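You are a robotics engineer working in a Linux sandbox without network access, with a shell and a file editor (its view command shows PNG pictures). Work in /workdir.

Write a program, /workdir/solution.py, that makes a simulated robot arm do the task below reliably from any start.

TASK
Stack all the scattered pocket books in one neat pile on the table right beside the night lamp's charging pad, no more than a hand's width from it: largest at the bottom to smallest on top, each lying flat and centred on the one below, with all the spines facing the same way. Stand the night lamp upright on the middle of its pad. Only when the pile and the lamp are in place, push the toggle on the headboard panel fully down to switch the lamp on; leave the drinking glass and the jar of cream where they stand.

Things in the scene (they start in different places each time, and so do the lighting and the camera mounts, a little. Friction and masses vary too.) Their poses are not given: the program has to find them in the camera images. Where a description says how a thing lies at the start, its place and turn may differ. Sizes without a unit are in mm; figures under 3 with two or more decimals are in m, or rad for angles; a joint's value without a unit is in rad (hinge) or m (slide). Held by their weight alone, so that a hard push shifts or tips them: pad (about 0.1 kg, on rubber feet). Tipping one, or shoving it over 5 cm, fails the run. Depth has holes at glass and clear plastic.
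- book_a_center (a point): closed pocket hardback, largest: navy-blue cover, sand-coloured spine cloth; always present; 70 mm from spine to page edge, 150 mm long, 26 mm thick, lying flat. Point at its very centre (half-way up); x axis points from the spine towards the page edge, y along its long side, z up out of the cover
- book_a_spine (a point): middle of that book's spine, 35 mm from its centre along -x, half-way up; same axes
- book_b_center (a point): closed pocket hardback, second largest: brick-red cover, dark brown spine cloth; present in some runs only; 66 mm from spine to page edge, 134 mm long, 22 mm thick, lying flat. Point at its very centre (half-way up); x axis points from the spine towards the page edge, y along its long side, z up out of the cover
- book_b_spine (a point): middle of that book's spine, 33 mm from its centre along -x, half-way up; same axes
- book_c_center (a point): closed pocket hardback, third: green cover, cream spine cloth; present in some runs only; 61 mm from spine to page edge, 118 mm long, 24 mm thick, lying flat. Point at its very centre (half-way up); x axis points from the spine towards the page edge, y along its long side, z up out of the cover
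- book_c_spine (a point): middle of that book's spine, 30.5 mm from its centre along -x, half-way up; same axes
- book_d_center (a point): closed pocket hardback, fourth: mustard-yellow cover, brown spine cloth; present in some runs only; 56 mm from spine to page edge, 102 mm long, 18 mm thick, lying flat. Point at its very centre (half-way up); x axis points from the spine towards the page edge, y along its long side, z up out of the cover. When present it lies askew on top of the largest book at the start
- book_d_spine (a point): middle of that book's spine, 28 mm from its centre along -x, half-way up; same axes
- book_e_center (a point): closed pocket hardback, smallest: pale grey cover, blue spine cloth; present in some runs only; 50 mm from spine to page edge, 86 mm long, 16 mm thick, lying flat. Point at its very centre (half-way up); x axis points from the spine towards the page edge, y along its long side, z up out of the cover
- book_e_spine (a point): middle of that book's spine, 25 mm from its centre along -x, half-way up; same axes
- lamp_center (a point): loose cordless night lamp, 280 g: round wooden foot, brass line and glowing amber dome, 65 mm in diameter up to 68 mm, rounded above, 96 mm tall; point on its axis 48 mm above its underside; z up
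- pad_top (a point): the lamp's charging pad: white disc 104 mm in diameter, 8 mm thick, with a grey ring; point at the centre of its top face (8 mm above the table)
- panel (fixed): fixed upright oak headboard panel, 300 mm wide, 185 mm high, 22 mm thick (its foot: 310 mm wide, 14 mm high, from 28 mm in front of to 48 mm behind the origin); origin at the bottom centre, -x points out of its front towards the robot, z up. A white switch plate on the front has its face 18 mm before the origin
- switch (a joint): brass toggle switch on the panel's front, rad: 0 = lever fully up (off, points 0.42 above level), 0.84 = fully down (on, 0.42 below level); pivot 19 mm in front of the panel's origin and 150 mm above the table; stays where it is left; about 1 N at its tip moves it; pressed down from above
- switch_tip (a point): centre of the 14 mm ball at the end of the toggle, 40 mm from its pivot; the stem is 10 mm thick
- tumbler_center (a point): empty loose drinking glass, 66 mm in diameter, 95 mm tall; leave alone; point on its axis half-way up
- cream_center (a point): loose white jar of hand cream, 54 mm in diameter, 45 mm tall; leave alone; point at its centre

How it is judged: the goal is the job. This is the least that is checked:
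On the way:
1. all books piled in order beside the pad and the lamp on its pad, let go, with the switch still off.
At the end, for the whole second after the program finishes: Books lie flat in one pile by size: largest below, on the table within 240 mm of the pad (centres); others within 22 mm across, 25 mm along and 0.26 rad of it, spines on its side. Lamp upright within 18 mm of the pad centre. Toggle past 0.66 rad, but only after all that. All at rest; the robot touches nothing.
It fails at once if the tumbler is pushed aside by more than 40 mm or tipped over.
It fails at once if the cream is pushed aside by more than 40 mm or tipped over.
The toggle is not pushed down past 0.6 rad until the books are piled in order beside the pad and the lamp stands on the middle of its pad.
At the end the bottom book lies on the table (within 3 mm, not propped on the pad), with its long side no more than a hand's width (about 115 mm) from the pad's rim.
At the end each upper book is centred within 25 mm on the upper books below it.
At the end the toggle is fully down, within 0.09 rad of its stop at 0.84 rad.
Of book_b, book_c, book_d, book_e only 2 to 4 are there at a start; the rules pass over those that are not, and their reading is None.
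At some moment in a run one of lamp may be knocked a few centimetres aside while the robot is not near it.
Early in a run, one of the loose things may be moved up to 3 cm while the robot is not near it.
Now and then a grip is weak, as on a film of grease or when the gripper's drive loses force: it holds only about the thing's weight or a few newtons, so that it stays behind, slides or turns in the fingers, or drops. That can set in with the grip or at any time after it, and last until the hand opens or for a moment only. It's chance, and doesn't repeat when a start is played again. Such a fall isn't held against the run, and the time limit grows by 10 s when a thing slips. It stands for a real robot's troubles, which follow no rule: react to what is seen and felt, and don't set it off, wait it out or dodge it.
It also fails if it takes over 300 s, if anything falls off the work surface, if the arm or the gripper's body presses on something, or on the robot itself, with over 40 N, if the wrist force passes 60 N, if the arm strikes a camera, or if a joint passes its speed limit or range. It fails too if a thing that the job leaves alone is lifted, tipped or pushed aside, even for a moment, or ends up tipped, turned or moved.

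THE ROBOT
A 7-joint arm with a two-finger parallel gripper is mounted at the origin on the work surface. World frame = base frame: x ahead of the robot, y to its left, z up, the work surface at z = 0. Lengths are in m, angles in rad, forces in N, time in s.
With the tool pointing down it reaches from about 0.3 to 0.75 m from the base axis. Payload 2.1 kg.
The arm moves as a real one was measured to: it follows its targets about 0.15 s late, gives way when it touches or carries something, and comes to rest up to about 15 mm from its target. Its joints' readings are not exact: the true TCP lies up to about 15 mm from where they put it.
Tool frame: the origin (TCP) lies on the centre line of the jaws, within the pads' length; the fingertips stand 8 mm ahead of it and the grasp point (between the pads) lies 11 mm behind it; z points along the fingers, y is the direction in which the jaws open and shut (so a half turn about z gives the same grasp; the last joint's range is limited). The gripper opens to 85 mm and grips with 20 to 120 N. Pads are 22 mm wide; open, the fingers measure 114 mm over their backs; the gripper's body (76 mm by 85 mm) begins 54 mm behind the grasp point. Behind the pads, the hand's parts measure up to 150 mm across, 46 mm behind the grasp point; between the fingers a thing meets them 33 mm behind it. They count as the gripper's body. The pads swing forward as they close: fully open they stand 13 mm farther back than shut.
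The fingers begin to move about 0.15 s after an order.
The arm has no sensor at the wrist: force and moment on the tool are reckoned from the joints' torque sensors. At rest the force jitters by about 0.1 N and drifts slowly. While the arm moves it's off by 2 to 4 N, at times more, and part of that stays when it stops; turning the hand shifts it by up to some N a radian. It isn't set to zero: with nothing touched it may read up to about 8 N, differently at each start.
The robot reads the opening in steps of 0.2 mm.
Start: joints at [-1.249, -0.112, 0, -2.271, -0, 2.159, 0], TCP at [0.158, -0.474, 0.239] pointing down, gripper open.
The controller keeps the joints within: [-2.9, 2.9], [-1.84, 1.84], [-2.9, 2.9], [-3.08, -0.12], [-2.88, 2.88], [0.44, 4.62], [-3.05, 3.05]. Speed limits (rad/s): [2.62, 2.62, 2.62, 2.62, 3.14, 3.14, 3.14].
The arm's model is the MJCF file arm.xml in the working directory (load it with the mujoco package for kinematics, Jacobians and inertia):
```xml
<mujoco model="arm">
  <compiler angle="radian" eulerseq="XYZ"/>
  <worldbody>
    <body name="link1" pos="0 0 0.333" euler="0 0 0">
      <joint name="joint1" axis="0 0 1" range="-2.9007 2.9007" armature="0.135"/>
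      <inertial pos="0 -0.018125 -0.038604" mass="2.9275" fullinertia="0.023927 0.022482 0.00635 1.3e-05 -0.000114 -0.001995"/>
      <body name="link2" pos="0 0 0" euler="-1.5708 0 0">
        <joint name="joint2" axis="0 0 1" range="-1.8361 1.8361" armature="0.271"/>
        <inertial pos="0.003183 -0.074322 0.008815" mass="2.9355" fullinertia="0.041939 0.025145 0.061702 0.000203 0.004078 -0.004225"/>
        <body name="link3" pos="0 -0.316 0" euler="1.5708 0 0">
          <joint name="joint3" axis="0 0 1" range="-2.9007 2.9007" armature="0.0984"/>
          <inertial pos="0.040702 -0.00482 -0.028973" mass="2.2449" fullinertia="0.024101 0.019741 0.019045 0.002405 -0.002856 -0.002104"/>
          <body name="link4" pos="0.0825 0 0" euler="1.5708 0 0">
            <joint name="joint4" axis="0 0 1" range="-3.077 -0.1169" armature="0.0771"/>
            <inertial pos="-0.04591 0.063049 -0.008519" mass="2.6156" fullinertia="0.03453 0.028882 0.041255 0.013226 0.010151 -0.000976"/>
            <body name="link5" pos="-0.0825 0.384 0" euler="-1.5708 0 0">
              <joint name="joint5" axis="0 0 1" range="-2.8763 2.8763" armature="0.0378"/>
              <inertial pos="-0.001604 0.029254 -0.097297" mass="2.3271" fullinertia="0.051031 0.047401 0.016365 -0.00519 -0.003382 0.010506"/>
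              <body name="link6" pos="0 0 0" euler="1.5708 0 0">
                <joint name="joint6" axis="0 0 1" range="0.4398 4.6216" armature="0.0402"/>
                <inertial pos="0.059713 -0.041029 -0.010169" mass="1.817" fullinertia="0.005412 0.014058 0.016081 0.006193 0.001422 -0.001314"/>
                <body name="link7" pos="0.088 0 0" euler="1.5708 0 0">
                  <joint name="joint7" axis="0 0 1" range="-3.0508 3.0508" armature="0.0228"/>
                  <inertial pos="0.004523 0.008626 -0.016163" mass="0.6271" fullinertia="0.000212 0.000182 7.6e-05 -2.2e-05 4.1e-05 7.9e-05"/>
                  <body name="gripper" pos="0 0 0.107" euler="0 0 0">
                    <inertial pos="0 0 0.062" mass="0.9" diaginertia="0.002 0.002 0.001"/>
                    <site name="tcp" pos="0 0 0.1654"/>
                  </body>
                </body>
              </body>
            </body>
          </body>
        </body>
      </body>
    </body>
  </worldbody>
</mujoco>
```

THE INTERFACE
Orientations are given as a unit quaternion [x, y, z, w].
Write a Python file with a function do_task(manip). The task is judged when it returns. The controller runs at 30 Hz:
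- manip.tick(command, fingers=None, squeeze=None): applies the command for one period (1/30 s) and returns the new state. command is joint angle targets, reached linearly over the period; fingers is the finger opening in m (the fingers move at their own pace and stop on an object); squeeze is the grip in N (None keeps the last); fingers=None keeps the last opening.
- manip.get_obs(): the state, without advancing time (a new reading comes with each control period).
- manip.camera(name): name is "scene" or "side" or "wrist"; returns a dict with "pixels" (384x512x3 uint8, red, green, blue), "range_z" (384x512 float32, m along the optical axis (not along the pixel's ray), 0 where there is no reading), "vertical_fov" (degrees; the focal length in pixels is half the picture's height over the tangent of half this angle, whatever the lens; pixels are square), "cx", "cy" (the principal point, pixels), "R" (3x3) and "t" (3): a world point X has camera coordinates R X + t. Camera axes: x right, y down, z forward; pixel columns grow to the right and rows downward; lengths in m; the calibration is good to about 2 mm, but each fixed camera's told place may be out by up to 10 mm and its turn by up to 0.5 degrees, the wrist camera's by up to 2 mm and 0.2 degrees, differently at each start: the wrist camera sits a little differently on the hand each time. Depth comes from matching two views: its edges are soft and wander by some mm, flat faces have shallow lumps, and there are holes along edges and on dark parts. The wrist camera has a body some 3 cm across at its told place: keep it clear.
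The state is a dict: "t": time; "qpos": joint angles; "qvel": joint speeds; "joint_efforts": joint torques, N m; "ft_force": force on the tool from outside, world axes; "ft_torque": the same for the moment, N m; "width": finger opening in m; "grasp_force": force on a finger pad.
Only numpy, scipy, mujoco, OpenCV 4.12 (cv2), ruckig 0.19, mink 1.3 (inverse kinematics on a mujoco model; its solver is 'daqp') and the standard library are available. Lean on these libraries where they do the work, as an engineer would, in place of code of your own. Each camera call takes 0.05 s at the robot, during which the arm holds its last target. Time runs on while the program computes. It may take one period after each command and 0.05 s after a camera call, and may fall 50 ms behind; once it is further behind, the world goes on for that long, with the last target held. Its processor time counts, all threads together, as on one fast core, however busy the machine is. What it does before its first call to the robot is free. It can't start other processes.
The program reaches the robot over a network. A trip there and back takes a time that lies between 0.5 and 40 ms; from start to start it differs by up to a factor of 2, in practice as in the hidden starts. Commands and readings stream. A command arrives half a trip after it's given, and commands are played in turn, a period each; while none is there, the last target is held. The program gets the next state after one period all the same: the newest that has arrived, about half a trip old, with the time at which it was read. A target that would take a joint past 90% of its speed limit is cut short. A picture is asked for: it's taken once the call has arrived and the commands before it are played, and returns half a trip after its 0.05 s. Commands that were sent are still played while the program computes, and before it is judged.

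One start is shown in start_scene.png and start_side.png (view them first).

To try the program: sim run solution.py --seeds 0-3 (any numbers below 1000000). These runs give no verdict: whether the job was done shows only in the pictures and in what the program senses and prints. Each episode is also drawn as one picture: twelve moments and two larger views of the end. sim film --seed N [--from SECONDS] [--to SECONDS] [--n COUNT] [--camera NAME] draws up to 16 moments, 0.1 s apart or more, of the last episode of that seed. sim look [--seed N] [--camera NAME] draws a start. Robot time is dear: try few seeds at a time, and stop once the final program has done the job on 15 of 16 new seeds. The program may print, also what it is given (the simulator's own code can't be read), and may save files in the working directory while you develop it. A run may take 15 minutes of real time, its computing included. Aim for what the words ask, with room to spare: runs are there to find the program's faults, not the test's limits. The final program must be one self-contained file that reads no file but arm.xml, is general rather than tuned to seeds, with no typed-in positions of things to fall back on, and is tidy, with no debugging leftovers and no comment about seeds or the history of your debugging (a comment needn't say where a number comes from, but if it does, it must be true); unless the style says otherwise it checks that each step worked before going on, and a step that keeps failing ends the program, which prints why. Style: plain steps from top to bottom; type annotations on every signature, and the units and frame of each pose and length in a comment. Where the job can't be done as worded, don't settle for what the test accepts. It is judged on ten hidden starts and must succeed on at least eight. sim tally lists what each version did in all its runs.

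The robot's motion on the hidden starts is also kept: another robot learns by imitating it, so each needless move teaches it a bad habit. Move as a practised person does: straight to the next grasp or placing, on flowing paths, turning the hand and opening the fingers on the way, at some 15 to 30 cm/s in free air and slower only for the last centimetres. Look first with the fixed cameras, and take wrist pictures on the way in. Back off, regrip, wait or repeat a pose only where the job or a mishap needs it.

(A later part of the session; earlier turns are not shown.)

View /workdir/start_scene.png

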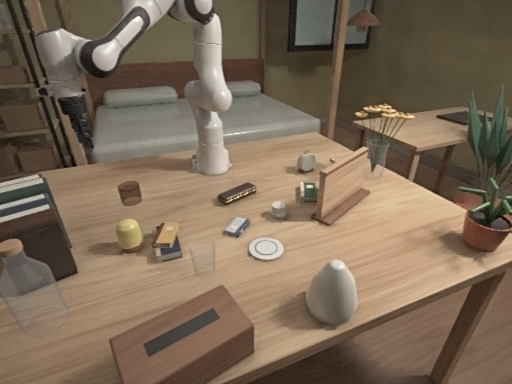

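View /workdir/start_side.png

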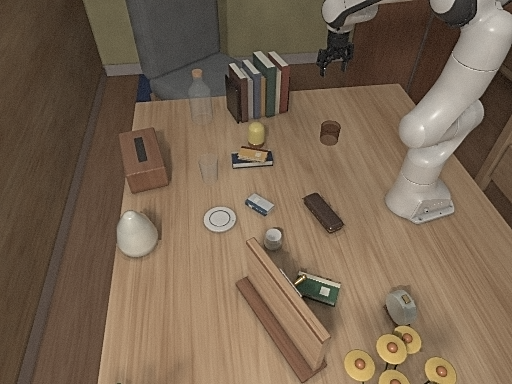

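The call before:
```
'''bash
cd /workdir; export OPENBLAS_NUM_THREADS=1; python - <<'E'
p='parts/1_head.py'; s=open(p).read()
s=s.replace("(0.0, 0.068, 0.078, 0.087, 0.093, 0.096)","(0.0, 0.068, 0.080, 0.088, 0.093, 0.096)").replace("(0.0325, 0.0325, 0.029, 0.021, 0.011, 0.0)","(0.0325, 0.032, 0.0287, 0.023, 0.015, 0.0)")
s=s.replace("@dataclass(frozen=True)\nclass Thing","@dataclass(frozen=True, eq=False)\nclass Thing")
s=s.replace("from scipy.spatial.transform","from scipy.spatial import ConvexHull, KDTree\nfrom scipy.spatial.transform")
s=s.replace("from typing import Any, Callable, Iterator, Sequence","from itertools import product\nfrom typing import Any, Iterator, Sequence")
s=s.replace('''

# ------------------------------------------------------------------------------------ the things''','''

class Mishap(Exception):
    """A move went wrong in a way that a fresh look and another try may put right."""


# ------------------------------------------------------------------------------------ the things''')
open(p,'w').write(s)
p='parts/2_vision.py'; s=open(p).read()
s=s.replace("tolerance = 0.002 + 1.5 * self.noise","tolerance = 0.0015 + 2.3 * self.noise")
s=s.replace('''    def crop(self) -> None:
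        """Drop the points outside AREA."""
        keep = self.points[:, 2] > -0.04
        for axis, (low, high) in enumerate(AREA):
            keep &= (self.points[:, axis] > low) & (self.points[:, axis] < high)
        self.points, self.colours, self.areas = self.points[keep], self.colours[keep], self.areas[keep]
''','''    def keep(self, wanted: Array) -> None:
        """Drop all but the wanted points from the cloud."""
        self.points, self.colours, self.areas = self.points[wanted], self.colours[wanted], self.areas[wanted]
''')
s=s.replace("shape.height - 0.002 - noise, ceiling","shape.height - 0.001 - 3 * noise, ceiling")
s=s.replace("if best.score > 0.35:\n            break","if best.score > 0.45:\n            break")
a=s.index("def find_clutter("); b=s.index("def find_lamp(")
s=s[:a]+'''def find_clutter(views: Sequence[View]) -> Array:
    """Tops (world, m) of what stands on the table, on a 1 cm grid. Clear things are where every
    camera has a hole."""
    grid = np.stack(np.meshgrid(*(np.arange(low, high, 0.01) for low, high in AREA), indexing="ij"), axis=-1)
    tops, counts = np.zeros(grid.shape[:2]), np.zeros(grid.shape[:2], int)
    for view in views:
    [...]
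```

View /workdir/m.png

```text
Traceback (most recent call last):
  File "/workdir/tp.py", line 21, in <module>
    gr=plan_grasp(sc,sc.things[g.shape],g,arm.aim[3]); p0=plan_path(sc,arm.aim,raised(gr.pick,.1),.085); tm=max(tm,(time.process_time()-t4)*(k>0))
  File "/workdir/solution.py", line 888, in plan_grasp
    raise StepFailed(f"the wrist cannot turn the {shape.name} to its place")
solution.StepFailed: the wrist cannot turn the red book to its place
```

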